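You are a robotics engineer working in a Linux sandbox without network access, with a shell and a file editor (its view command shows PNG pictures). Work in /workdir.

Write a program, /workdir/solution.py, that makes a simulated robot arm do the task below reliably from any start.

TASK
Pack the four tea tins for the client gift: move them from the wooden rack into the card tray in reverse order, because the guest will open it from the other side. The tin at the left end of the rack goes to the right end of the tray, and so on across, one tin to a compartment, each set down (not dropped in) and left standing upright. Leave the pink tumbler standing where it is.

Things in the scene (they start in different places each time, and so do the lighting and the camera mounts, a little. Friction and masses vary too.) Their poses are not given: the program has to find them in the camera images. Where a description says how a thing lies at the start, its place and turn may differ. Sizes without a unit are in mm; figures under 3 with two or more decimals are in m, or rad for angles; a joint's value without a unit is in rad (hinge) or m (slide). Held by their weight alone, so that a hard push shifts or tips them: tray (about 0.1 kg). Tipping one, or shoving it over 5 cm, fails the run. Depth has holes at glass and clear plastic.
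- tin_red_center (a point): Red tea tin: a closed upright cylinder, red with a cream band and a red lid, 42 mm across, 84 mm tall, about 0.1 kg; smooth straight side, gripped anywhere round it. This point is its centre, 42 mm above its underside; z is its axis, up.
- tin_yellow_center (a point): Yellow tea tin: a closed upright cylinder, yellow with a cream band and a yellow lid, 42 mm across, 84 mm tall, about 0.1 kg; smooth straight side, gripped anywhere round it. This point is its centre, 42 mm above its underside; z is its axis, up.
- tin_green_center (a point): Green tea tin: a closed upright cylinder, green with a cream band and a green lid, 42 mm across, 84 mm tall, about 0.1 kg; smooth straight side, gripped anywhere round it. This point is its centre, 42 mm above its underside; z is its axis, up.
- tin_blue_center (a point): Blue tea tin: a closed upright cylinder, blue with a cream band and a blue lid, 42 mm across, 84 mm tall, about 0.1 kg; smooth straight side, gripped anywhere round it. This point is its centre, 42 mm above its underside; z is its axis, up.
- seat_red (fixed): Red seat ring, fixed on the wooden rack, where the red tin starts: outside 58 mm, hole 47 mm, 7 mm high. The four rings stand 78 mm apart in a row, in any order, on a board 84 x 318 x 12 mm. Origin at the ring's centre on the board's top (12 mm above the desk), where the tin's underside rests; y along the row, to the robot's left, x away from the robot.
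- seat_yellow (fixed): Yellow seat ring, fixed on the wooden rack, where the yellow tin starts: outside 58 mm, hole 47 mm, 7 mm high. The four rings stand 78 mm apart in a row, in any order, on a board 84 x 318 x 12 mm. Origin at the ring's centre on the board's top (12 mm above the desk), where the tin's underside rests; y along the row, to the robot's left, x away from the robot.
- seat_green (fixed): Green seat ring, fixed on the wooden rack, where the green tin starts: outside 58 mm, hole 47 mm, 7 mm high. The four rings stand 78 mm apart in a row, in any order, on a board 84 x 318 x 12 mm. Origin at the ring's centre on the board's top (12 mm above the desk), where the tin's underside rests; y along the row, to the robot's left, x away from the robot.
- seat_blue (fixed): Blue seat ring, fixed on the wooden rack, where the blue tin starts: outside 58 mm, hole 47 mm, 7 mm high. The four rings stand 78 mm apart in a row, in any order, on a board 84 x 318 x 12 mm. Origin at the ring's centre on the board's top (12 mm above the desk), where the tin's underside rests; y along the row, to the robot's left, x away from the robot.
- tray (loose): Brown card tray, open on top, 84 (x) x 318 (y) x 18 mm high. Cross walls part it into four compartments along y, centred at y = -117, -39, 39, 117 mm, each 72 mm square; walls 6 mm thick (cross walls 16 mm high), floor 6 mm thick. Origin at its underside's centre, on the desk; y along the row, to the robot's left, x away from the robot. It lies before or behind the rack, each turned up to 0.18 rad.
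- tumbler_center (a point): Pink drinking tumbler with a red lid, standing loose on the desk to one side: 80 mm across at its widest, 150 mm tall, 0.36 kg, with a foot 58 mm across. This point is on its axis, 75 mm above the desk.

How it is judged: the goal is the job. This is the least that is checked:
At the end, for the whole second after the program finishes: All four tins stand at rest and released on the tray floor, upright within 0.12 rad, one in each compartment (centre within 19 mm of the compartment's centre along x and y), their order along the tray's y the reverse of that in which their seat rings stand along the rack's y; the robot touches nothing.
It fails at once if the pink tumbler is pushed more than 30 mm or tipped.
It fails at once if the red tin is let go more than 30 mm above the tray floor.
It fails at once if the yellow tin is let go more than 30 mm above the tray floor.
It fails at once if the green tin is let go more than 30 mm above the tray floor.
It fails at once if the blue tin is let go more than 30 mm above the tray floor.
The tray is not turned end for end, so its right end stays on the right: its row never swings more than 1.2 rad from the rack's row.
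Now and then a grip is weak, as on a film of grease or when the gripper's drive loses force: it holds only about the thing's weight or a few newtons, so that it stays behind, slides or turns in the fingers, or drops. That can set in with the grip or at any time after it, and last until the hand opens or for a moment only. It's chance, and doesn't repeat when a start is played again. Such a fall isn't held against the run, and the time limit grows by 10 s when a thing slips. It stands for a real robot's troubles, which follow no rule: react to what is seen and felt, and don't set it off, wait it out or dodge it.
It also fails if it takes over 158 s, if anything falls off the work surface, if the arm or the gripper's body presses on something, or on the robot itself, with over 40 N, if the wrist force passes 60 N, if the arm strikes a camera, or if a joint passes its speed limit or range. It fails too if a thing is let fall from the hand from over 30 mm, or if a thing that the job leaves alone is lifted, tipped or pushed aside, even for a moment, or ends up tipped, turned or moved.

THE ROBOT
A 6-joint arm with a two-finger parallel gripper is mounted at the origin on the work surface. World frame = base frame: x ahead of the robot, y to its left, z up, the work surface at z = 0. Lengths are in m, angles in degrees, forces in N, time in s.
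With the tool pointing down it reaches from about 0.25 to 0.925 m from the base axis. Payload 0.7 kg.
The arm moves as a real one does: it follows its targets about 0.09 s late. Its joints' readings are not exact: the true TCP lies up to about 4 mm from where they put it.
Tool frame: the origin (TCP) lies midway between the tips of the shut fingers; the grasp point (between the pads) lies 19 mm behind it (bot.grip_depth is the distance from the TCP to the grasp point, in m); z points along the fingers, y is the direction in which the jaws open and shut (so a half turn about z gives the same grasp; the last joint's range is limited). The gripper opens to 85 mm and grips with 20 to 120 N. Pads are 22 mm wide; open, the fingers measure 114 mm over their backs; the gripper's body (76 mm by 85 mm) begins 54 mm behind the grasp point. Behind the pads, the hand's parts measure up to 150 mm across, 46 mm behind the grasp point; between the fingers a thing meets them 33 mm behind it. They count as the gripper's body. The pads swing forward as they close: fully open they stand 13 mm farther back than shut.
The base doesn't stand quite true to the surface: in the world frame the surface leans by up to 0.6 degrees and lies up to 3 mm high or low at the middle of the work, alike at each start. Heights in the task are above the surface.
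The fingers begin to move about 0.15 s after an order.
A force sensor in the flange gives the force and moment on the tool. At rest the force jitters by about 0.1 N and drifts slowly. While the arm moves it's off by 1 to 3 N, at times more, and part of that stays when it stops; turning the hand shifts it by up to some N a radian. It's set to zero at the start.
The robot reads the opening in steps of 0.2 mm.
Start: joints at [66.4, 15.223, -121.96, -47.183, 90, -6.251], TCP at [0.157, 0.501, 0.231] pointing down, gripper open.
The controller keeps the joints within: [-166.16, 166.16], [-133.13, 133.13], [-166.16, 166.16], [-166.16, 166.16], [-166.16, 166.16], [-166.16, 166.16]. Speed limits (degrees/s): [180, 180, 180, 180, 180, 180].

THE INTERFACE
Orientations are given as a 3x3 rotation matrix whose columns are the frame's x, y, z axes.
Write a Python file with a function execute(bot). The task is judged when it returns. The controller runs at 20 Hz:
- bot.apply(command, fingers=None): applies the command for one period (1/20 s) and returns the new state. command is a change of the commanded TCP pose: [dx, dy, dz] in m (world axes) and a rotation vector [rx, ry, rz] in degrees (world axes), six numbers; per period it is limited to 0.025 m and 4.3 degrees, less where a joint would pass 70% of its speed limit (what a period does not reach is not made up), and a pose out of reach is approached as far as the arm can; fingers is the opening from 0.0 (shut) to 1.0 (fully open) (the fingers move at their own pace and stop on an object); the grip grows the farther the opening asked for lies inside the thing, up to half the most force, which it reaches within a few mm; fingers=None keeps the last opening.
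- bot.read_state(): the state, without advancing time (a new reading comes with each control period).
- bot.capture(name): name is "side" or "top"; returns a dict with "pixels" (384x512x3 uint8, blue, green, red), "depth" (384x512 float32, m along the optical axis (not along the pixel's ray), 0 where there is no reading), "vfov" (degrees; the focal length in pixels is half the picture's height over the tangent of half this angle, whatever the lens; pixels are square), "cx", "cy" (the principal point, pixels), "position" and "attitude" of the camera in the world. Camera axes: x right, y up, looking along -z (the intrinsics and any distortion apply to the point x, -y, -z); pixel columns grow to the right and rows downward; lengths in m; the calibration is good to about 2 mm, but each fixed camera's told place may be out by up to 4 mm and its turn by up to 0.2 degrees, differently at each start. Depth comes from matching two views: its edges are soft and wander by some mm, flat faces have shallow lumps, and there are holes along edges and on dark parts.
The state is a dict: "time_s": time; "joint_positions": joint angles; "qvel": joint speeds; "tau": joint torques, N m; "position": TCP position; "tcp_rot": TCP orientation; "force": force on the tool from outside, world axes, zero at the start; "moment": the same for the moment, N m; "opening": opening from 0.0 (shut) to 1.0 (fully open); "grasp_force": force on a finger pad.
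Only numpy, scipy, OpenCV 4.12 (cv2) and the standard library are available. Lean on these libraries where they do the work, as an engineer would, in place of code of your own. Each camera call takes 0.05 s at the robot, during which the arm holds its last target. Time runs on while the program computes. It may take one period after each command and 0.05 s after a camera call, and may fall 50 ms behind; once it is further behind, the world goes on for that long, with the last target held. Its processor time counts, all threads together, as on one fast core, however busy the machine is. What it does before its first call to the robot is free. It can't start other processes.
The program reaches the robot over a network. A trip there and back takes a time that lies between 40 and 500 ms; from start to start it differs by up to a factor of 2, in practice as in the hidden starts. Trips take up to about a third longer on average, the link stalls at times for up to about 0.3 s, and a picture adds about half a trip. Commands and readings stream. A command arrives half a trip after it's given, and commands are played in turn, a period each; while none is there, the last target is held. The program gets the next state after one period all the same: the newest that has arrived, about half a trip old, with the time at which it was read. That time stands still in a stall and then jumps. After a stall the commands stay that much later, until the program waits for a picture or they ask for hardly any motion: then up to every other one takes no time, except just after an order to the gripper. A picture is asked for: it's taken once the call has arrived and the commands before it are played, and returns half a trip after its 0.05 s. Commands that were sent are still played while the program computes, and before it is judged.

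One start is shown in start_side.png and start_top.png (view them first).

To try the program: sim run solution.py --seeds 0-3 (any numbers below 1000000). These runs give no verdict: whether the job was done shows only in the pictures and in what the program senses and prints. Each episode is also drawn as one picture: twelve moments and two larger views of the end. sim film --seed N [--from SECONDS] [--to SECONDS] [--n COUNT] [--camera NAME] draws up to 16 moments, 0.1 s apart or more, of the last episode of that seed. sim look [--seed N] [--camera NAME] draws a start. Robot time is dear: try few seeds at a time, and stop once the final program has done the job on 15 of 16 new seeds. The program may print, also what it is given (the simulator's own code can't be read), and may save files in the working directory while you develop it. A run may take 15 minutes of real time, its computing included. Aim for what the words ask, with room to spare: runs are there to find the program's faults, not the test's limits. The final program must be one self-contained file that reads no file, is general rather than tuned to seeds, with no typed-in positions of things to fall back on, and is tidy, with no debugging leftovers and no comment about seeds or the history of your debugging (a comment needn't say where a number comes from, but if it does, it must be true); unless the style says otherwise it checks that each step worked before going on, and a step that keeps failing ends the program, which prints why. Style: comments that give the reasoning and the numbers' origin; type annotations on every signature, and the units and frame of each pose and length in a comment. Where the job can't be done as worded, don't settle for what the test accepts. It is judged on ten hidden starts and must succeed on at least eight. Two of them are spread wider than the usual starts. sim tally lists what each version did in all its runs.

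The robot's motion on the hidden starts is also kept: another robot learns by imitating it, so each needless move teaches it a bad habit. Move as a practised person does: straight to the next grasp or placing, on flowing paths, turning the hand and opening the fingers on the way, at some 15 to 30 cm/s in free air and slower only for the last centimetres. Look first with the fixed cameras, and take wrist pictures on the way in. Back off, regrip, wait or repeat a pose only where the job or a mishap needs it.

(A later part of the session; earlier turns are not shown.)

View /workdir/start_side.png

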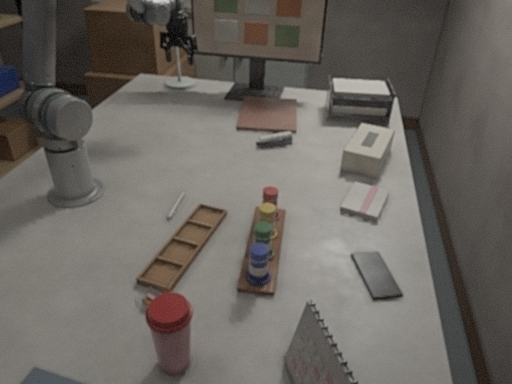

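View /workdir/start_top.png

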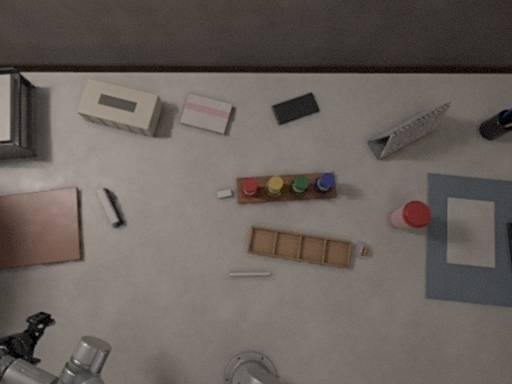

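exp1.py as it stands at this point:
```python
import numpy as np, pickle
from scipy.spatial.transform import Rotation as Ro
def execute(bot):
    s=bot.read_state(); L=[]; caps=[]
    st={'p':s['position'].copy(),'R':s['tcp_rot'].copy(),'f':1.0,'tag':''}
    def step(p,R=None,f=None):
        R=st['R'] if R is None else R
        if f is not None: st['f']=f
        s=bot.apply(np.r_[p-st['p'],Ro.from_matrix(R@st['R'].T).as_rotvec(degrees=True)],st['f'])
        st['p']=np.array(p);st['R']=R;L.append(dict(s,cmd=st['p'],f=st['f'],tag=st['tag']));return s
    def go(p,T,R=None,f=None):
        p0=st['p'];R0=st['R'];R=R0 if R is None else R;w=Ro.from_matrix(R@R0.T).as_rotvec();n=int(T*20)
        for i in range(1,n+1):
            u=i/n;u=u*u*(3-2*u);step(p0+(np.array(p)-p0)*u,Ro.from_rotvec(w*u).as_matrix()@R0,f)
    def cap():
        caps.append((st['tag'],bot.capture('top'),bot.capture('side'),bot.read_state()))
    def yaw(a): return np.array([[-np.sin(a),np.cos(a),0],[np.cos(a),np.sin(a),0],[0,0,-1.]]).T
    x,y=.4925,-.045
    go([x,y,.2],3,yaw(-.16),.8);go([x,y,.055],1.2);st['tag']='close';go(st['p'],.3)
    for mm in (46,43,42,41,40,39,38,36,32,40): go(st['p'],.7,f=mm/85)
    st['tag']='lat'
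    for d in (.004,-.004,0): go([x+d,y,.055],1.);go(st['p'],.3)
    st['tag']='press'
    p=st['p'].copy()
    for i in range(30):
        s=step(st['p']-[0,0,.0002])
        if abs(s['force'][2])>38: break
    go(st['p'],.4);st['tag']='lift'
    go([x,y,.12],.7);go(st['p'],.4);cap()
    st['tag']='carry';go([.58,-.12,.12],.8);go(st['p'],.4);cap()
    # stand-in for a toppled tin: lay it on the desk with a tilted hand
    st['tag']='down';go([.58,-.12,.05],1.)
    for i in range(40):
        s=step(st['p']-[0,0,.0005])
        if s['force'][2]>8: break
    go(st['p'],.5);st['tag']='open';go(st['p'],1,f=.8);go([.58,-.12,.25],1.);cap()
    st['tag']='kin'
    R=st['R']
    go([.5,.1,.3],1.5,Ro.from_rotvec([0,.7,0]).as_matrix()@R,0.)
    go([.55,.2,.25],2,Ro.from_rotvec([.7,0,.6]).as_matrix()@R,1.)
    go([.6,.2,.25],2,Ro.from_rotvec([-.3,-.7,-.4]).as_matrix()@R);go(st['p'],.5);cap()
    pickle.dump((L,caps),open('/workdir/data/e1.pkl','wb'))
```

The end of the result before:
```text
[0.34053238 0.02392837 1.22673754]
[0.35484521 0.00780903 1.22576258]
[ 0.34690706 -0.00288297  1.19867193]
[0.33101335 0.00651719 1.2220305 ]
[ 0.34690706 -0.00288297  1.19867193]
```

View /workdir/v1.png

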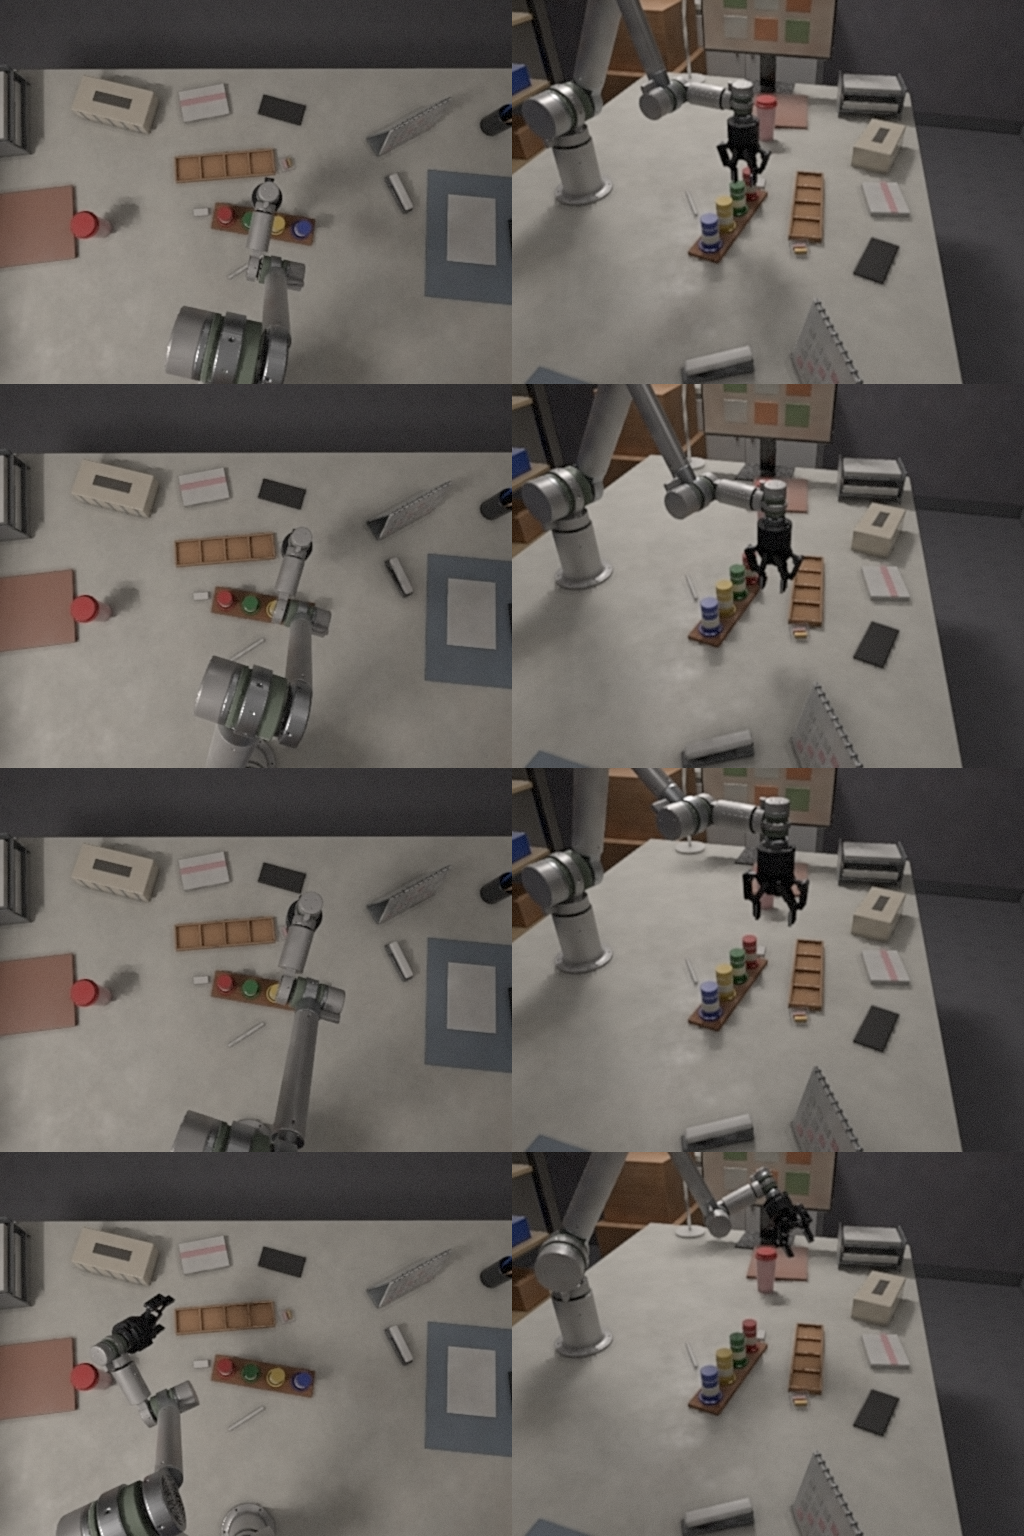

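```bash
cd /workdir; cp data/e1.pkl data/e0.pkl; sed -i 's/x,y=.4925,-.045/x,y=.4715,-.0105/; s/(46,43,42,41,40,39,38,36,32,40)/(44,42,41,40,39,38,35,40.5)/; s/range(30)/range(60)/' exp1.py
python3 - <<'E'
s=open('/workdir/exp1.py').read()
i=s.index("    st['tag']='kin'");j=s.index("    pickle.dump")
open('/workdir/exp1.py','w').write(s[:i]+s[j:])
E
sim run exp1.py --seeds 0; python3 - <<'E'
import pickle,numpy as np
np.set_printoptions(precision=1,suppress=True,linewidth=170)
L,_=pickle.load(open('/workdir/data/e1.pkl','rb'))
for i,s in enumerate(L):
    if s['tag']=='' or (s['tag'] in('close','lat','press','carry','open','lift') and i%3) or (s['tag']=='down' and i%2): continue
    print(i,s['tag'],s['cmd']*1e3,s['position']*1e3,s['force'],'%.1f %.1f %.1f'%(s['f']*85,s['opening']*85,s['grasp_force']))
E
```

```bash
cd /workdir; cat > kin.py <<'E'
import pickle,numpy as np
from scipy.optimize import least_squares
np.set_printoptions(precision=4,suppress=True,linewidth=170)
L,_=pickle.load(open('data/e0.pkl','rb'));L=L[::3]
q=np.radians([s['joint_positions'] for s in L]);P=np.array([s['position'] for s in L]);R=np.array([s['tcp_rot'] for s in L])
print(np.degrees(q[[0,30,125,175,185,195,-1]]));print(R[[0,30,175,185,-1]])
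rad=np.c_[np.cos(q[:,0]),np.sin(q[:,0]),0*q[:,0]];lat=np.c_[-np.sin(q[:,0]),np.cos(q[:,0]),0*q[:,0]];Z=np.array([0,0,1.])
import itertools
for s2,s3,s4 in itertools.product([1,-1],repeat=3):
    a=s2*q[:,1];b=a+s3*q[:,2];c=b+s4*q[:,3]
    d=lambda t: np.sin(t)[:,None]*rad+np.cos(t)[:,None]*Z
    A=np.stack([Z+0*rad,d(a),d(b),d(c),lat,R[:,:,2]],-1).reshape(-1,6)
    w=np.linalg.lstsq(A,P.ravel(),rcond=None)[0];print(s2,s3,s4,w,np.std(A@w-P.ravel()),abs((d(c)*R[:,:,2]).sum(1)).max())
E
python3 kin.py
```

```text
seed 0: stopped at 14.97 s: the force at the wrist passed 60 N (14.97 s)
  peaks (forces smoothed over 0.04 s; joint_speed as a share of its limit): {'wrist_N': 60.57, 'joint_speed': 0.26}
seed 0 drawn, picture: /workdir/pics/film_6_0.png
1 run
84 close [492.5 -45.   55. ] [494.8 -45.2  80.2] [-0.2 -0.7 -0.1] 68.0 67.9 0.0
87 close [492.5 -45.   55. ] [494.4 -45.1  62.7] [-0.9 -0.5 -0.3] 68.0 67.9 0.0
90 close [492.5 -45.   55. ] [493.4 -44.9  55.3] [-1.8  0.8 -0.7] 46.0 67.9 0.0
93 close [492.5 -45.   55. ] [493.1 -44.9  55.2] [-0.9  0.3  0.1] 46.0 67.9 0.0
96 close [492.5 -45.   55. ] [492.7 -44.8  55.1] [-1.4  0.4  0.2] 46.0 67.9 0.0
99 close [492.5 -45.   55. ] [492.6 -44.7  55.1] [-1.7 -0.1  0.2] 46.0 58.7 0.1
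102 close [492.5 -45.   55. ] [492.5 -44.7  55.1] [-1.6  0.2 -0.1] 46.0 46.0 0.0
105 close [492.5 -45.   55. ] [492.5 -44.7  55. ] [-1.7 -0.3 -0.1] 43.0 46.0 0.0
108 close [492.5 -45.   55. ] [492.4 -44.7  55. ] [-1.7  0.1 -0. ] 43.0 46.0 0.0
111 close [492.5 -45.   55. ] [492.4 -44.7  55. ] [-1.5  0.3 -0. ] 43.0 46.0 0.0
114 close [492.5 -45.   55. ] [492.5 -44.7  55.1] [-1.6  0.3  0.2] 43.0 43.0 0.0
117 close [492.5 -45.   55. ] [492.5 -44.7  55.1] [-1.4  0.2 -0.3] 43.0 43.0 0.0
120 close [492.5 -45.   55. ] [492.5 -44.7  55.1] [-1.2  0.3 -0.1] 42.0 43.0 0.0
123 close [492.5 -45.   55. ] [492.5 -44.7  55.1] [-1.4  0.2  0.2] 42.0 43.0 0.0
126 close [492.5 -45.   55. ] [492.5 -44.7  55.1] [-1.6  0.1 -0.1] 42.0 42.3 0.0
129 close [492.5 -45.   55. ] [492.5 -44.7  55.1] [-1.5  0.1 -0.1] 42.0 42.0 0.0
132 close [492.5 -45.   55. ] [492.5 -44.7  55.1] [-1.4  0.1 -0.2] 41.0 42.0 0.0
135 close [492.5 -45.   55. ] [492.5 -44.7  55.1] [-1.4  0.  -0.3] 41.0 42.0 0.0
138 close [492.5 -45.   55. ] [492.5 -44.7  55.1] [-1.2  0.3 -0.3] 41.0 42.0 0.0
141 close [492.5 -45.   55. ] [492.5 -44.7  55.1] [-1.7  0.1 -0.2] 41.0 41.1 0.0
144 close [492.5 -45.   55. ] [492.5 -44.7  55.1] [-1.4  0.1 -0.2] 41.0 41.1 0.0
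147 close [492.5 -45.   55. ] [492.5 -44.7  55.1] [-1.8  0.3 -0.3] 40.0 41.1 0.0
150 close [492.5 -45.   55. ] [492.5 -44.7  55.1] [-1.7  0.3 -0.4] 40.0 41.1 0.0
153 close [492.5 -45.   55. ] [492.5 -44.7  55.1] [-1.4  0.2 -0. ] 40.0 41.1 0.0
156 close [492.5 -45.   55. ] [492.5 -44.7  55.1] [-1.   0.4 -0.2] 40.0 39.9 0.0
159 close [492.5 -45.   55. ] [492.5 -44.7  55.1] [-1.3  0.2 -0.2] 40.0 39.9 0.0
162 close [492.5 -45.   55. ] [492.5 -44.7  55.1] [-1.2  0.1  0. ] 39.0 39.9 0.0
165 close [492.5 -45.   55. ] [492.5 -44.7  55.1] [-1.4  0.3 -0.2] 39.0 39.9 0.0
168 close [492.5 -45.   55. ] [492.5 -44.7  55.1] [-1.2  0.6 -0.2] 39.0 39.2 0.0
171 close [492.5 -45.   55. ] [492.5 -44.7  55.1] [-1.4  0.3  0. ] 39.0 39.0 0.0
174 close [492.5 -45.   55. ] [492.5 -44.7  55.1] [-1.5  0.  -0. ] 38.0 39.0 0.0
177 close [492.5 -45.   55. ] [492.5 -44.7  55.1] [-1.3  0.3 -0.3] 38.0 39.0 0.0
180 close [492.5 -45.   55. ] [492.5 -44.7  55.1] [-1.4  0.3 -0.2] 38.0 39.0 0.0
183 close [492.5 -45.   55. ] [492.5 -44.7  55.1] [-1.3  0.2 -0.4] 38.0 38.1 0.0
186 close [492.5 -45.   55. ] [492.5 -44.7  55.1] [-1.4  0.  -0. ] 38.0 38.1 0.0
189 close [492.5 -45.   55. ] [492.5 -44.7  55.1] [-1.1  0.2 -0.3] 36.0 38.1 0.0
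192 close [492.5 -45.   55. ] [492.5 -44.7  55.1] [-1.4  0.1 -0.2] 36.0 38.1 0.0
195 close [492.5 -45.   55. ] [492.5 -44.7  55.1] [-1.7  0.1 -0.2] 36.0 38.1 0.0
198 close [492.5 -45.   55. ] [492.5 -44.7  55.1] [-1.2  0.3 -0.2] 36.0 35.9 0.0
201 close [492.5 -45.   55. ] [492.5 -44.7  55.1] [-1.5  0.  -0.4] 36.0 35.9 0.0
204 close [492.5 -45.   55. ] [492.5 -44.7  55.1] [-1.   0.   0.1] 32.0 35.9 0.0
207 close [492.5 -45.   55. ] [492.5 -44.7  55.1] [-1.3  0.4 -0.2] 32.0 35.9 0.0
210 close [492.5 -45.   55. ] [492.5 -44.7  55.1] [-1.4  0.1  0.2] 32.0 33.6 0.0
213 close [492.5 -45.   55. ] [492.5 -44.7  55.1] [-1.4  0.1 -0.1] 32.0 31.9 0.0
216 close [492.5 -45.   55. ] [492.5 -44.7  55.1] [-1.2  0.3  0.1] 40.0 31.9 0.0
219 close [492.5 -45.   55. ] [492.5 -44.7  55.1] [-1.1  0.3  0. ] 40.0 31.9 0.0
222 close [492.5 -45.   55. ] [492.5 -44.7  55.1] [-1.2  0.2 -0.1] 40.0 31.9 0.0
225 close [492.5 -45.   55. ] [492.5 -44.7  55.1] [-1.5  0.3  0.2] 40.0 39.7 0.0
228 close [492.5 -45.   55. ] [492.5 -44.7  55.1] [-1.6  0.1 -0.2] 40.0 39.9 0.0
231 lat [492.6 -45.   55. ] [492.5 -44.7  55.1] [-1.6  0.4 -0.1] 40.0 39.9 0.0
234 lat [493.1 -45.   55. ] [492.5 -44.7  55.1] [-1.5  0.3 -0.2] 40.0 39.9 0.0
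237 lat [493.9 -45.   55. ] [492.5 -44.7  55.1] [-1.4  0.2 -0.2] 40.0 39.9 0.0
240 lat [494.8 -45.   55. ] [492.5 -44.7  55.1] [-1.3  0.2 -0. ] 40.0 39.9 0.0
243 lat [495.6 -45.   55. ] [492.6 -44.7  55.3] [-0.9 -0.1 -0.2] 40.0 39.9 0.0
246 lat [496.3 -45.   55. ] [492.8 -44.7  55.2] [-1.6  0.4 -0.1] 40.0 39.9 0.0
249 lat [496.5 -45.   55. ] [494.8 -45.2  55.6] [-1.7  0.9  0.2] 40.0 39.9 0.0
252 lat [496.5 -45.   55. ] [495.9 -45.4  55.9] [-1.   0.8 -0.6] 40.0 39.9 0.0
255 lat [496.5 -45.   55. ] [496.6 -45.5  56. ] [-1.6  0.4 -0.4] 40.0 39.9 0.0
258 lat [496. -45.  55.] [496.7 -45.6  56. ] [-1.2  0.8 -0.5] 40.0 39.9 0.0
261 lat [494.8 -45.   55. ] [496.7 -45.6  56. ] [-1.1  0.4  0. ] 40.0 39.9 0.0
264 lat [493.1 -45.   55. ] [496.7 -45.5  56. ] [-1.2  0.7 -0.1] 40.0 39.9 0.0
267 lat [491.3 -45.   55. ] [496.8 -45.2  56. ] [-1.5  0.3 -0.4] 40.0 39.9 0.0
270 lat [489.8 -45.   55. ] [495.8 -44.9  56.1] [-1.8  1.2  0.1] 40.0 39.9 0.0
273 lat [488.7 -45.   55. ] [492.8 -44.3  55.5] [-1.7  0.4 -0.4] 40.0 39.9 0.0
276 lat [488.5 -45.   55. ] [490.6 -43.9  55.1] [-1.   0.3 -0.6] 40.0 39.9 0.0
279 lat [488.5 -45.   55. ] [489.2 -43.6  54.9] [-1.2  0.4  0.4] 40.0 39.9 0.1
282 lat [488.5 -45.   55. ] [488.5 -43.4  54.8] [-1.3  0.6  0.3] 40.0 39.9 0.1
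285 lat [488.9 -45.   55. ] [488.5 -43.4  54.8] [-1.4  0.9  0.2] 40.0 39.9 0.1
288 lat [489.6 -45.   55. ] [488.6 -43.6  55.3] [-1.7  0.7  0.2] 40.0 39.9 0.0
291 lat [490.5 -45.   55. ] [488.6 -44.2  55.4] [-1.1  0.   0. ] 40.0 39.9 0.0
294 lat [491.4 -45.   55. ] [488.6 -44.4  55.4] [-1.3  0.  -0.1] 40.0 39.9 0.0
297 lat [492.1 -45.   55. ] [488.4 -44.3  55.2] [-1.1  0.4 -0.1] 40.0 39.9 0.0
300 lat [492.5 -45.   55. ] [490.3 -44.7  55.6] [-1.  -0.4 -0.8] 40.0 39.9 0.0
303 lat [492.5 -45.   55. ] [491.7 -45.   55.8] [-1.9  0.4 -0. ] 40.0 39.9 0.0
306 lat [492.5 -45.   55. ] [492.5 -45.2  56. ] [-1.9  0.1 -0. ] 40.0 39.9 0.0
309 press [492.5 -45.   54.6] [492.7 -45.3  56. ] [-2.   0.2 -0.3] 40.0 39.9 0.0
312 press [492.5 -45.   54. ] [492.7 -45.3  56. ] [-2.2 -0.4 -0.1] 40.0 39.9 0.0
315 press [492.5 -45.   53.4] [492.8 -45.3  56. ] [-1.8 -0.1 -0.3] 40.0 39.9 0.0
318 press [492.5 -45.   52.8] [492.7 -45.3  56. ] [-1.7 -0.2  0.1] 40.0 39.9 0.0
321 press [492.5 -45.   52.2] [492.5 -45.3  54.7] [-1.4  1.  -0.3] 40.0 39.9 0.0
324 press [492.5 -45.   51.6] [492.6 -45.3  53.7] [-1.5  0.8  0. ] 40.0 39.9 0.0
327 press [492.5 -45.   51. ] [492.6 -45.3  53. ] [-1.5 -0.   0.5] 40.0 39.9 0.0
330 press [492.5 -45.   50.4] [492.7 -45.3  52.4] [-2.  -0.4  0.3] 40.0 39.9 0.0
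333 press [492.5 -45.   49.8] [492.8 -45.3  51.8] [-1.1  0.5  0.1] 40.0 39.9 0.0
336 press [492.5 -45.   49.2] [492.9 -45.4  51.3] [-1.8  0.8  0.7] 40.0 39.9 0.0
339 press [492.5 -45.   49. ] [493.1 -45.   50.9] [-1.4 -0.3  2.6] 40.0 39.9 0.0
342 press [492.5 -45.   49. ] [493.1 -44.8  50.2] [-0.9 -0.3  0.6] 40.0 39.9 0.0
345 press [492.5 -45.   49. ] [492.8 -44.7  49.4] [-1.4  0.   0.8] 40.0 39.9 0.0
348 lift [492.5 -45.   57.4] [492.9 -44.7  49.4] [-1.1 -0.1  0.2] 40.0 39.9 0.0
351 lift [492.5 -45.   76.9] [492.9 -44.7  49.4] [-1.3 -0.5  0.3] 40.0 39.9 0.0
354 lift [492.5 -45.   99.3] [492.  -44.5  50.5] [-1.1  0.5 -1.7] 40.0 39.9 0.0
357 lift [492.5 -45.  116.1] [490.2 -44.1  65.5] [-2.1  0.4 -2. ] 40.0 39.9 0.0
360 lift [492.5 -45.  120. ] [490.5 -44.2  88.2] [-0.8  1.9 -0.4] 40.0 39.9 0.0
363 lift [492.5 -45.  120. ] [491.1 -44.3 108.8] [-1.6  1.8 -0.1] 40.0 39.9 0.0
366 lift [492.5 -45.  120. ] [491.8 -44.5 119.2] [-2.3 -0.8 -0.4] 40.0 39.9 0.0
369 carry [496.3 -48.2 120. ] [492.6 -44.7 120.5] [-1.1 -0.1 -0.7] 40.0 39.9 0.0
372 carry [512.8 -62.4 120. ] [492.7 -44.7 120.5] [-1.  -0.1 -0.7] 40.0 39.9 0.0
375 carry [536.2 -82.5 120. ] [493.8 -44.9 121. ] [-1.1  0.6 -0.5] 40.0 39.9 0.0
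378 carry [ 559.7 -102.6  120. ] [506.8 -53.1 123.9] [-2.9  1.4  0.3] 40.0 39.9 0.0
381 carry [ 576.2 -116.8  120. ] [528.2 -71.5 124. ] [-3.6 -0.5 -1.7] 40.0 39.9 0.0
384 carry [ 580. -120.  120.] [552.4 -92.3 124.1] [-1.1 -0.  -0.2] 40.0 39.9 0.0
387 carry [ 580. -120.  120.] [ 572.5 -109.6  124.1] [-1.1 -0.6  0.8] 40.0 39.9 0.0
390 carry [ 580. -120.  120.] [ 581.1 -117.8  123.2] [-0.6  0.4 -0.1] 40.0 39.9 0.0
392 down [ 580.  -120.   119.5] [ 580.2 -119.8  120.6] [-1.   0.6 -0.1] 40.0 39.9 0.0
394 down [ 580.  -120.   115.7] [ 580.2 -119.8  120.6] [-1.1  1.   0.2] 40.0 39.9 0.0
396 down [ 580.  -120.   109.1] [ 580.2 -119.8  120.6] [-1.1  1.1  0.2] 40.0 39.9 0.0
398 down [ 580.  -120.   100.3] [ 580.2 -119.8  120.4] [-1.3  0.7  0.2] 40.0 39.9 0.0
400 down [ 580.  -120.    90.2] [ 580.2 -119.8  118.5] [-1.4  0.7  0.7] 40.0 39.9 0.0
402 down [ 580.  -120.    79.8] [ 581.9 -120.3  114.5] [-0.1  0.2  0.6] 40.0 39.9 0.0
404 down [ 580.  -120.    69.7] [ 581.9 -120.3  106.5] [-0.7  1.5  2.3] 40.0 39.9 0.0
406 down [ 580.  -120.    60.9] [ 581.  -120.    96.1] [-1.7  0.7  0.6] 40.0 39.9 0.0
408 down [ 580.  -120.    54.3] [ 580.5 -119.9   86. ] [-1.  -0.4  0.4] 40.0 39.9 0.0
410 down [ 580.  -120.    50.5] [ 580.3 -119.8   75.7] [-1.   0.4  0.1] 40.0 39.9 0.0
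412 down [ 580.  -120.    49.5] [ 580.1 -119.7   65.9] [-0.7  0.9 -0.5] 40.0 39.9 0.0
414 down [ 580.  -120.    48.5] [ 579.9 -119.7   57.8] [-0.8  0.9  0.1] 40.0 39.9 0.0
416 down [ 580.  -120.    47.5] [ 579.9 -119.7   52.3] [-1.   0.6 -0.1] 40.0 39.9 0.0
418 down [ 580.  -120.    46.5] [ 579.9 -119.7   50. ] [-1.6 -0.1 -0.3] 40.0 39.9 0.0
420 down [ 580.  -120.    45.5] [ 580.2 -119.8   49.6] [-1.4 -0.1 -0.4] 40.0 39.9 0.0
422 down [ 580.  -120.    44.5] [ 580.3 -119.8   49. ] [-1.   1.6 -0.2] 40.0 39.9 0.0
424 down [ 580.  -120.    43.5] [ 580.4 -119.8   47.9] [-1.3  0.8  0.6] 40.0 39.9 0.0
426 down [ 580.  -120.    42.5] [ 580.3 -119.8   46.8] [-1.7  0.   0.5] 40.0 39.9 0.0
428 down [ 580.  -120.    41.5] [ 580.3 -119.8   45.8] [-1.7 -0.   1. ] 40.0 39.9 0.0
430 down [ 580.  -120.    40.5] [ 580.1 -119.7   44.6] [-2.3  1.2  0.6] 40.0 39.9 0.0
432 down [ 580.  -120.    39.5] [ 580.  -119.7   43.5] [-1.4  0.8  0.1] 40.0 39.9 0.0
434 down [ 580.  -120.    38.5] [ 580.  -119.7   42.5] [-1.1  0.6  0.4] 40.0 39.9 0.0
436 down [ 580.  -120.    37.5] [ 580.  -119.7   41.5] [-1.2  0.8  0.2] 40.0 39.9 0.0
438 down [ 580.  -120.    36.5] [ 580.  -119.7   40.5] [-1.  -0.3 -0.2] 40.0 39.9 0.0
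440 down [ 580.  -120.    35.5] [ 580.  -119.7   39.5] [-1.7 -0.2  0.5] 40.0 39.9 0.0
442 down [ 580.  -120.    34.5] [ 580.  -119.7   38.5] [-0.6  0.4  0.4] 40.0 39.9 0.0
444 down [ 580.  -120.    33.5] [ 580.  -119.7   37.5] [-1.   0.2 -0.3] 40.0 39.9 0.0
446 down [ 580.  -120.    32.5] [ 580.  -119.7   36.5] [-1.2  0.9 -0.5] 40.0 39.9 0.0
448 down [ 580.  -120.    31.5] [ 580.  -119.7   35.5] [-0.7  0.4 -0.4] 40.0 39.9 0.0
450 down [ 580.  -120.    30.5] [ 580.  -119.7   34.5] [-0.2  0.1  0.8] 40.0 39.9 0.0
452 down [ 580. -120.   30.] [ 579.9 -119.7   33.5] [-1.1 -0.2  1.2] 40.0 39.9 0.0
454 down [ 580. -120.   30.] [ 579.9 -119.6   32.5] [-1.2 -0.3  1.1] 40.0 39.9 0.0
456 down [ 580. -120.   30.] [ 579.9 -119.6   31.5] [-1.9  0.4  0.6] 40.0 39.9 0.0
458 down [ 580. -120.   30.] [ 579.9 -119.6   30.5] [-0.9  0.8  0.6] 40.0 39.9 0.0
460 down [ 580. -120.   30.] [ 579.8 -119.6   30.2] [-2.5  1.1  0.6] 40.0 39.9 0.0
462 open [ 580. -120.   30.] [ 579.8 -119.6   30.2] [-1.9  1.1  0.4] 68.0 39.9 0.0
465 open [ 580. -120.   30.] [ 579.8 -119.6   30.2] [-1.7  0.8  0.6] 68.0 39.9 0.0
468 open [ 580. -120.   30.] [ 579.8 -119.6   30.3] [-2.   0.8  0.6] 68.0 39.9 0.0
471 open [ 580. -120.   30.] [ 579.8 -119.6   30.2] [-2.1  1.   0.7] 68.0 49.6 0.0
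474 open [ 580. -120.   30.] [ 579.8 -119.6   30.2] [-2.1  0.9  0.2] 68.0 67.9 0.0
477 open [ 580. -120.   30.] [ 579.8 -119.6   30.2] [-2.1  1.   0.7] 68.0 67.9 0.0
480 open [ 580. -120.   30.] [ 579.8 -119.6   30.2] [-2.1  0.8  0.9] 68.0 67.9 0.0
483 open [ 580.  -120.    36.2] [ 579.8 -119.6   30.3] [-2.1  1.2  1. ] 68.0 67.9 0.0
486 open [ 580.  -120.    64.4] [ 579.8 -119.6   30.2] [-2.3  1.   0.7] 68.0 67.9 0.0
489 open [ 580.  -120.   107.4] [ 579.7 -119.6   30.5] [-1.7  0.8 -0.4] 68.0 67.9 0.0
492 open [ 580.  -120.   156.4] [ 578.3 -119.1   47.4] [-1.5 -0.  -1.6] 68.0 67.9 0.0
495 open [ 580.  -120.   202.5] [ 577.7 -118.9   85.2] [-1.8 -0.2 -0.9] 68.0 67.9 0.0
498 open [ 580.  -120.   236.6] [ 578.5 -119.2  133.4] [-3.2  1.6  0.1] 68.0 67.9 0.0
501 open [ 580. -120.  250.] [ 579.1 -119.4  182.3] [-2.7 -0.7 -0.8] 68.0 67.9 0.0
502 kin [ 579.7 -119.3  250.2] [ 580.1 -119.7  250.2] [-1.5  0.6 -0.6] 0.0 67.9 0.0
503 kin [ 579.  -117.2  250.6] [ 580.1 -119.7  250.4] [-1.4  0.3 -0.2] 0.0 67.9 0.0
504 kin [ 577.8 -113.8  251.4] [ 580.1 -119.7  250.4] [-1.6  0.2 -0.5] 0.0 67.9 0.0
505 kin [ 576.1 -109.3  252.4] [ 580.1 -119.7  250.5] [-1.6  0.2 -0.5] 0.0 67.9 0.0
506 kin [ 574.1 -103.7  253.7] [ 580.1 -119.7  250.5] [-1.9  0.3 -0.8] 0.0 67.9 0.0
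507 kin [571.7 -97.1 255.2] [ 580.1 -119.7  250.5] [-1.9  0.  -0.4] 0.0 67.9 0.0
508 kin [569.  -89.7 256.9] [ 580.  -119.6  250.5] [-1.1  0.2 -0.2] 0.0 67.9 0.0
509 kin [566.  -81.4 258.8] [ 579.3 -119.6  250.5] [-1.5  0.4 -0.5] 0.0 67.9 0.0
510 kin [562.7 -72.5 260.8] [ 578.3 -119.4  250.8] [-0.6 -0.3 -1.3] 0.0 64.6 0.0
511 kin [559.3 -63.  263. ] [ 576.9 -117.3  251.3] [-2.1  0.7 -0.3] 0.0 57.5 0.0
512 kin [555.6 -53.  265.2] [ 575.3 -113.4  252.2] [-2.9 -0.4 -0.4] 0.0 50.0 0.0
513 kin [551.8 -42.6 267.6] [ 573.3 -108.2  253.5] [-1.9 -0.3 -0.4] 0.0 42.5 0.0
514 kin [548.  -31.9 270. ] [ 571.1 -101.8  255. ] [-2.2 -0.   0.5] 0.0 35.0 0.0
515 kin [544.  -21.  272.5] [568.5 -94.5 256.7] [-2.5 -1.8  0.1] 0.0 27.5 0.0
516 kin [540. -10. 275.] [565.7 -86.4 258.6] [-3.  -1.7 -0.8] 0.0 20.0 0.0
517 kin [536.    1.  277.5] [562.6 -77.5 260.7] [-2.6 -2.  -0.5] 0.0 12.4 0.0
518 kin [532.   11.9 280. ] [559.2 -68.1 263. ] [-1.7 -1.1 -1.4] 0.0 4.9 0.0
519 kin [528.2  22.6 282.4] [555.7 -58.1 265.3] [-0.8 -1.  -1.7] 0.0 0.2 0.0
520 kin [524.4  33.  284.8] [552.1 -47.7 267.7] [-1.3 -0.7  1. ] 0.0 0.0 0.0
521 kin [520.7  43.  287. ] [548.2 -37.  270.5] [-0.9  0.9 -0.1] 0.0 0.0 0.0
522 kin [517.3  52.5 289.2] [544.3 -26.3 274.1] [-2.   0.1 -0.3] 0.0 0.0 0.0
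523 kin [514.   61.4 291.2] [540.4 -15.6 278.1] [-1.7 -1.1  0.1] 0.0 0.0 0.0
524 kin [511.   69.7 293.1] [536.6  -4.6 281.6] [-2.4 -1.2  0.8] 0.0 0.0 0.0
525 kin [508.3  77.1 294.8] [532.7   6.3 284.5] [-1.7 -0.  -0.2] 0.0 0.0 0.0
526 kin [505.9  83.7 296.3] [528.8  17.1 287. ] [-1.5  1.7  1.2] 0.0 0.0 0.0
527 kin [503.9  89.3 297.6] [525.   27.6 289.3] [-0.2  0.1  1.2] 0.0 0.0 0.0
528 kin [502.2  93.8 298.6] [521.4  37.7 291.5] [-1.4  1.1  1.4] 0.0 0.0 0.0
529 kin [501.   97.2 299.4] [518.   47.3 293.7] [-1.1  1.2  0.5] 0.0 0.0 0.0
530 kin [500.3  99.3 299.8] [514.8  56.3 295.7] [ 0.6 -1.   0.9] 0.0 0.0 0.0
531 kin [500. 100. 300.] [511.8  64.7 297.5] [-2.  -2.2 -0.3] 0.0 0.0 0.0
532 kin [500.1 100.2 299.9] [509.1  72.3 299.2] [-2.4  0.1  0.3] 85.0 0.0 0.0
533 kin [500.4 100.7 299.6] [506.7  79.1 300.6] [-3.3 -0.3  1.2] 85.0 0.0 0.0
534 kin [500.8 101.6 299.2] [504.7  84.9 301.8] [-2.  -0.5  0.1] 85.0 0.0 0.0
535 kin [501.4 102.8 298.6] [503.   89.7 302.8] [-2.  -0.8  0.9] 85.0 0.0 0.0
536 kin [502.1 104.3 297.9] [501.8  93.3 303.6] [-2.2  0.8 -0.3] 85.0 0.0 0.0
537 kin [503.  106.1 297. ] [501.   95.8 303.8] [-2.6  1.3 -0.4] 85.0 0.0 0.0
538 kin [504.1 108.1 295.9] [500.7  97.4 303.5] [-2.3  0.9 -0.6] 85.0 0.0 0.0
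539 kin [505.2 110.4 294.8] [500.6  98.3 303. ] [-1.8  0.8 -1.5] 85.0 0.0 0.0
540 kin [506.5 112.9 293.5] [500.7  99.2 302.9] [-1.9 -0.3 -0.8] 85.0 2.3 0.0
541 kin [507.8 115.6 292.2] [502.4 100.4 302.5] [-1.3  0.2 -0.4] 85.0 9.6 0.0
542 kin [509.3 118.5 290.7] [503.5 101.9 300.7] [-2.5  1.5  1.6] 85.0 16.9 0.0
543 kin [510.8 121.6 289.2] [503.9 103.6 298.1] [-2.   1.6  0.1] 85.0 24.4 0.0
544 kin [512.4 124.8 287.6] [504.3 105.5 296.1] [-2.   0.9  0.1] 85.0 31.9 0.0
545 kin [514.1 128.2 285.9] [505.2 107.6 294.8] [-1.3  0.4 -0.8] 85.0 39.2 0.0
546 kin [515.8 131.6 284.2] [506.3 109.9 293.7] [-1.8  1.2  0.4] 85.0 46.7 0.0
547 kin [517.6 135.2 282.4] [507.6 112.6 292.6] [-1.5  0.2 -0.1] 85.0 54.0 0.0
548 kin [519.4 138.8 280.6] [508.9 115.5 291.3] [-2.8 -0.5  1.2] 85.0 61.3 0.0
549 kin [521.3 142.5 278.7] [510.3 118.6 289.9] [-3.5 -0.5  1.8] 85.0 68.6 0.0
550 kin [523.1 146.3 276.9] [511.5 121.4 288.7] [-3.7 -0.3  1.7] 85.0 74.2 0.0
551 kin [525. 150. 275.] [511.5 121.4 288.7] [-3.7 -0.3  1.7] 85.0 74.2 0.0
552 kin [526.9 153.7 273.1] [511.5 121.4 288.7] [-3.7 -0.3  1.7] 85.0 74.2 0.0
553 kin [528.7 157.5 271.3] [511.5 121.4 288.7] [-3.7 -0.3  1.7] 85.0 74.2 0.0
554 kin [530.6 161.2 269.4] [517.8 137.9 281.8] [-2.8 -0.2  0.6] 85.0 85.0 0.0
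555 kin [532.4 164.8 267.6] [518.6 140.8 280.2] [-1.9 -0.6  2.2] 85.0 85.0 0.0
556 kin [534.2 168.4 265.8] [518.6 141.9 279.6] [-2.9 -0.5  2. ] 85.0 85.0 0.0
557 kin [535.9 171.8 264.1] [519.  142.1 279.7] [-3.4 -0.5  2. ] 85.0 85.0 0.0
558 kin [537.6 175.2 262.4] [520.8 143.7 279.5] [-3.3 -1.4  3.2] 85.0 85.0 0.0
559 kin [539.2 178.4 260.8] [522.7 146.5 278.3] [-2.9 -1.1  2.3] 85.0 85.0 0.0
560 kin [540.7 181.5 259.3] [524.2 149.8 276.5] [-3.8 -0.9  3.4] 85.0 85.0 0.0
561 kin [542.2 184.4 257.8] [525.8 153.3 274.6] [-5.2 -0.2  3.7] 85.0 85.0 0.0
562 kin [543.5 187.1 256.5] [527.6 157.  272.7] [-4.3 -0.2  3.7] 85.0 85.0 0.0
563 kin [544.8 189.6 255.2] [529.4 160.7 270.9] [-4.3 -0.2  3.6] 85.0 85.0 0.0
564 kin [545.9 191.9 254.1] [531.2 164.3 269.1] [-4.9 -0.1  3.4] 85.0 85.0 0.0
565 kin [547.  193.9 253. ] [532.9 167.9 267.5] [-4.2 -1.7  3.7] 85.0 85.0 0.0
566 kin [547.9 195.7 252.1] [534.6 171.4 266.4] [-5.3 -1.8  5.1] 85.0 85.0 0.0
567 kin [548.6 197.2 251.4] [536.3 174.9 265.7] [-4.6 -0.5  3.3] 85.0 85.0 0.0
568 kin [549.2 198.4 250.8] [538.  178.2 265.2] [-5.1 -1.3  4.1] 85.0 85.0 0.0
569 kin [549.6 199.3 250.4] [539.6 181.4 264.4] [-5.  -2.1  3.5] 85.0 85.0 0.0
570 kin [549.9 199.8 250.1] [541.1 184.4 263.2] [-5.4 -0.6  3.7] 85.0 85.0 0.0
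571 kin [550. 200. 250.] [542.5 187.2 261.8] [-4.8 -1.6  4.8] 85.0 85.0 0.0
572 kin [550.1 200.  250. ] [543.8 189.9 260.4] [-4.7 -0.4  3. ] 85.0 85.0 0.0
573 kin [550.4 200.  250. ] [545.  192.3 259.1] [-4.3 -0.5  3.4] 85.0 85.0 0.0
574 kin [550.8 200.  250. ] [546.1 194.6 257.9] [-5.5 -1.6  4.2] 85.0 85.0 0.0
575 kin [551.4 200.  250. ] [547.1 196.5 256.8] [-5.2 -2.1  5. ] 85.0 85.0 0.0
576 kin [552.1 200.  250. ] [547.9 198.2 255.8] [-6.6 -1.4  5.7] 85.0 85.0 0.0
577 kin [553. 200. 250.] [548.6 199.4 254.6] [-6.3 -1.4  5.5] 85.0 85.0 0.0
578 kin [554.1 200.  250. ] [549.2 200.2 253.4] [-5.8 -2.3  4.8] 85.0 85.0 0.0
579 kin [555.2 200.  250. ] [549.5 200.7 252.4] [-5.6 -2.2  5. ] 85.0 85.0 0.0
580 kin [556.5 200.  250. ] [549.8 200.9 251.6] [-5.2 -1.9  4.7] 85.0 85.0 0.0
581 kin [557.8 200.  250. ] [550.1 200.8 251.2] [-5.5 -1.8  4.5] 85.0 85.0 0.0
582 kin [559.3 200.  250. ] [550.5 200.8 251.1] [-5.8 -1.1  5.1] 85.0 85.0 0.0
583 kin [560.8 200.  250. ] [551.2 200.6 250.8] [-5.4 -1.8  5.6] 85.0 85.0 0.0
584 kin [562.4 200.  250. ] [552.  199.8 249.8] [-5.3 -1.2  4.8] 85.0 85.0 0.0
585 kin [564.1 200.  250. ] [553.  198.8 248.5] [-4.8 -1.6  3.8] 85.0 85.0 0.0
586 kin [565.8 200.  250. ] [554.1 197.6 247.5] [-5.8 -1.   3.7] 85.0 85.0 0.0
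587 kin [567.6 200.  250. ] [555.2 196.8 247.1] [-5.8 -0.6  5. ] 85.0 85.0 0.0
588 kin [569.4 200.  250. ] [556.4 196.4 247.1] [-5.4 -0.3  4.6] 85.0 85.0 0.0
589 kin [571.3 200.  250. ] [557.7 196.2 247.1] [-5.1 -0.8  3.9] 85.0 85.0 0.0
590 kin [573.1 200.  250. ] [558.9 196.1 247.1] [-5.3 -0.5  4.7] 85.0 85.0 0.0
591 kin [575. 200. 250.] [560.3 196.  247.2] [-4.8 -0.8  3.2] 85.0 85.0 0.0
592 kin [576.9 200.  250. ] [561.7 196.  247.5] [-3.9 -0.3  2.1] 85.0 85.0 0.0
593 kin [578.7 200.  250. ] [563.2 195.9 248.5] [-2.9 -1.3  0.9] 85.0 85.0 0.0
594 kin [580.6 200.  250. ] [564.8 195.9 250. ] [-4.3 -0.6  2.3] 85.0 85.0 0.0
595 kin [582.4 200.  250. ] [566.5 195.9 251.1] [-3.8  0.8  2.2] 85.0 85.0 0.0
596 kin [584.2 200.  250. ] [568.3 195.8 251.5] [-4.7  0.3  3.7] 85.0 85.0 0.0
597 kin [585.9 200.  250. ] [570.  195.8 251.6] [-2.7  0.4  1.7] 85.0 85.0 0.0
598 kin [587.6 200.  250. ] [571.7 195.8 251.5] [-3.8  0.1  2.3] 85.0 85.0 0.0
599 kin [589.2 200.  250. ] [573.5 195.8 251.5] [-3.9 -1.1  2.5] 85.0 85.0 0.0
600 kin [590.7 200.  250. ] [575.4 195.8 251.4] [-1.8 -0.7  0.9] 85.0 85.0 0.0
601 kin [592.2 200.  250. ] [577.2 195.8 251.4] [-2.2  0.1  2.3] 85.0 85.0 0.0
602 kin [593.5 200.  250. ] [579.  195.8 251.3] [-2.4 -0.3  3.1] 85.0 85.0 0.0
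603 kin [594.8 200.  250. ] [580.9 195.8 251.3] [-2.  -0.1  1.7] 85.0 85.0 0.0
604 kin [595.9 200.  250. ] [582.7 195.9 251.3] [-1.7 -0.6  0. ] 85.0 85.0 0.0
605 kin [597. 200. 250.] [584.2 195.9 251. ] [-0.6 -0.3  0.3] 85.0 85.0 0.0
606 kin [597.9 200.  250. ] [585.  195.7 250. ] [ 0.5 -0.2  0.3] 85.0 85.0 0.0
607 kin [598.6 200.  250. ] [585.5 195.4 248.7] [-1.2 -0.3 -0.1] 85.0 85.0 0.0
608 kin [599.2 200.  250. ] [586.6 195.2 248. ] [-0.4  0.1  0.6] 85.0 85.0 0.0
609 kin [599.6 200.  250. ] [588.2 195.2 248. ] [1.  0.8 0.4] 85.0 85.0 0.0
610 kin [599.9 200.  250. ] [589.7 195.3 248. ] [2.3 0.7 0.1] 85.0 85.0 0.0
611 kin [600. 200. 250.] [591.2 195.4 248.1] [ 2.5  0.9 -0.8] 85.0 85.0 0.0
612 kin [600. 200. 250.] [592.8 195.5 248.7] [ 2.8  0.4 -0.6] 85.0 85.0 0.0
613 kin [600. 200. 250.] [594.3 195.6 249.1] [ 1.7  0.7 -0.4] 85.0 85.0 0.0
614 kin [600. 200. 250.] [595.4 195.6 249.1] [ 2.5 -1.   0.5] 85.0 85.0 0.0
615 kin [600. 200. 250.] [596.4 195.7 249. ] [ 1.9 -1.1 -0.9] 85.0 85.0 0.0
616 kin [600. 200. 250.] [597.2 195.7 248.9] [ 1.7  0.5 -1.3] 85.0 85.0 0.0
617 kin [600. 200. 250.] [598.  195.7 248.9] [ 0.8  0.  -0.7] 85.0 85.0 0.0
618 kin [600. 200. 250.] [598.6 195.8 248.9] [ 2.5 -1.6 -0.7] 85.0 85.0 0.0
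619 kin [600. 200. 250.] [599.  195.8 248.9] [ 2.9 -0.9 -0.5] 85.0 85.0 0.0
620 kin [600. 200. 250.] [599.4 196.3 249.1] [ 2.6 -1.3 -0.9] 85.0 85.0 0.0
621 kin [600. 200. 250.] [599.7 196.9 249.4] [ 2.5 -0.9 -0.7] 85.0 85.0 0.0
```

```text
[[  66.4      15.2528 -121.9865  -47.1622   90.0003   -6.2512]
 [ -11.8598   38.9219 -135.1389  -84.0166   90.0716  -92.6956]
 [ -11.8465   27.7982 -133.4748  -71.2932   90.0721  -92.6893]
 [  -4.7673   18.7831  -95.6814   -1.3325   88.2494  -84.9495]
 [   3.7219   20.5426  -93.9628    2.8112  103.3101  -94.08  ]
 [   1.2634   21.8922 -110.9199  -32.3986  126.8373 -116.6903]
 [  24.5966   32.5629 -120.8333  -88.5851   53.7141  -40.4498]]
[[[ 0.2982  0.9545 -0.0005]
  [ 0.9545 -0.2982 -0.0012]
  [-0.0013 -0.0002 -1.    ]]

 [[ 0.1593  0.9872 -0.0005]
  [ 0.9872 -0.1593  0.0014]
  [ 0.0013 -0.0007 -1.    ]]

 [[ 0.1515  0.9066 -0.3938]
  [ 0.9865 -0.1639  0.0022]
  [-0.0626 -0.3889 -0.9192]]

 [[-0.0209  0.8874 -0.4606]
  [ 0.9714  0.1271  0.2007]
  [ 0.2367 -0.4432 -0.8646]]

 [[ 0.557   0.6149  0.5583]
  [ 0.8301 -0.3932 -0.3953]
  [-0.0236  0.6837 -0.7294]]]
1 1 1 [-0.091   0.397  -0.3117  0.0372  0.0599  0.109 ] 0.07430361271719994 0.9999971988449498
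1 1 -1 [ 0.0134  0.573  -0.1227 -0.2299  0.0577  0.1956] 0.04972551677061056 0.9999991797018297
1 -1 1 [0.2548 0.4607 0.3438 0.1672 0.0572 0.2158] 1.6248851882863693e-16 9.308959852960541e-16
1 -1 -1 [ 0.0718  0.6854  0.4086 -0.0142  0.0583  0.1723] 0.033950423850944426 0.9971529930598793
-1 1 1 [ 1.1744 -1.0371 -0.172  -0.1959  0.0513  0.4495] 0.10461826602565961 0.9969466604444757
-1 1 -1 [ 0.2347 -0.0572 -0.1152 -0.4548  0.0579  0.1865] 0.0655097820610848 0.9810730246144392
-1 -1 1 [ 0.3448 -0.1135  0.4579 -0.0342  0.0606  0.0785] 0.09636817971865641 0.9999987866438922
-1 -1 -1 [ 0.6046 -0.2887  0.3212  0.1127  0.0591  0.1378] 0.09269470736436478 0.9999990800588628
```

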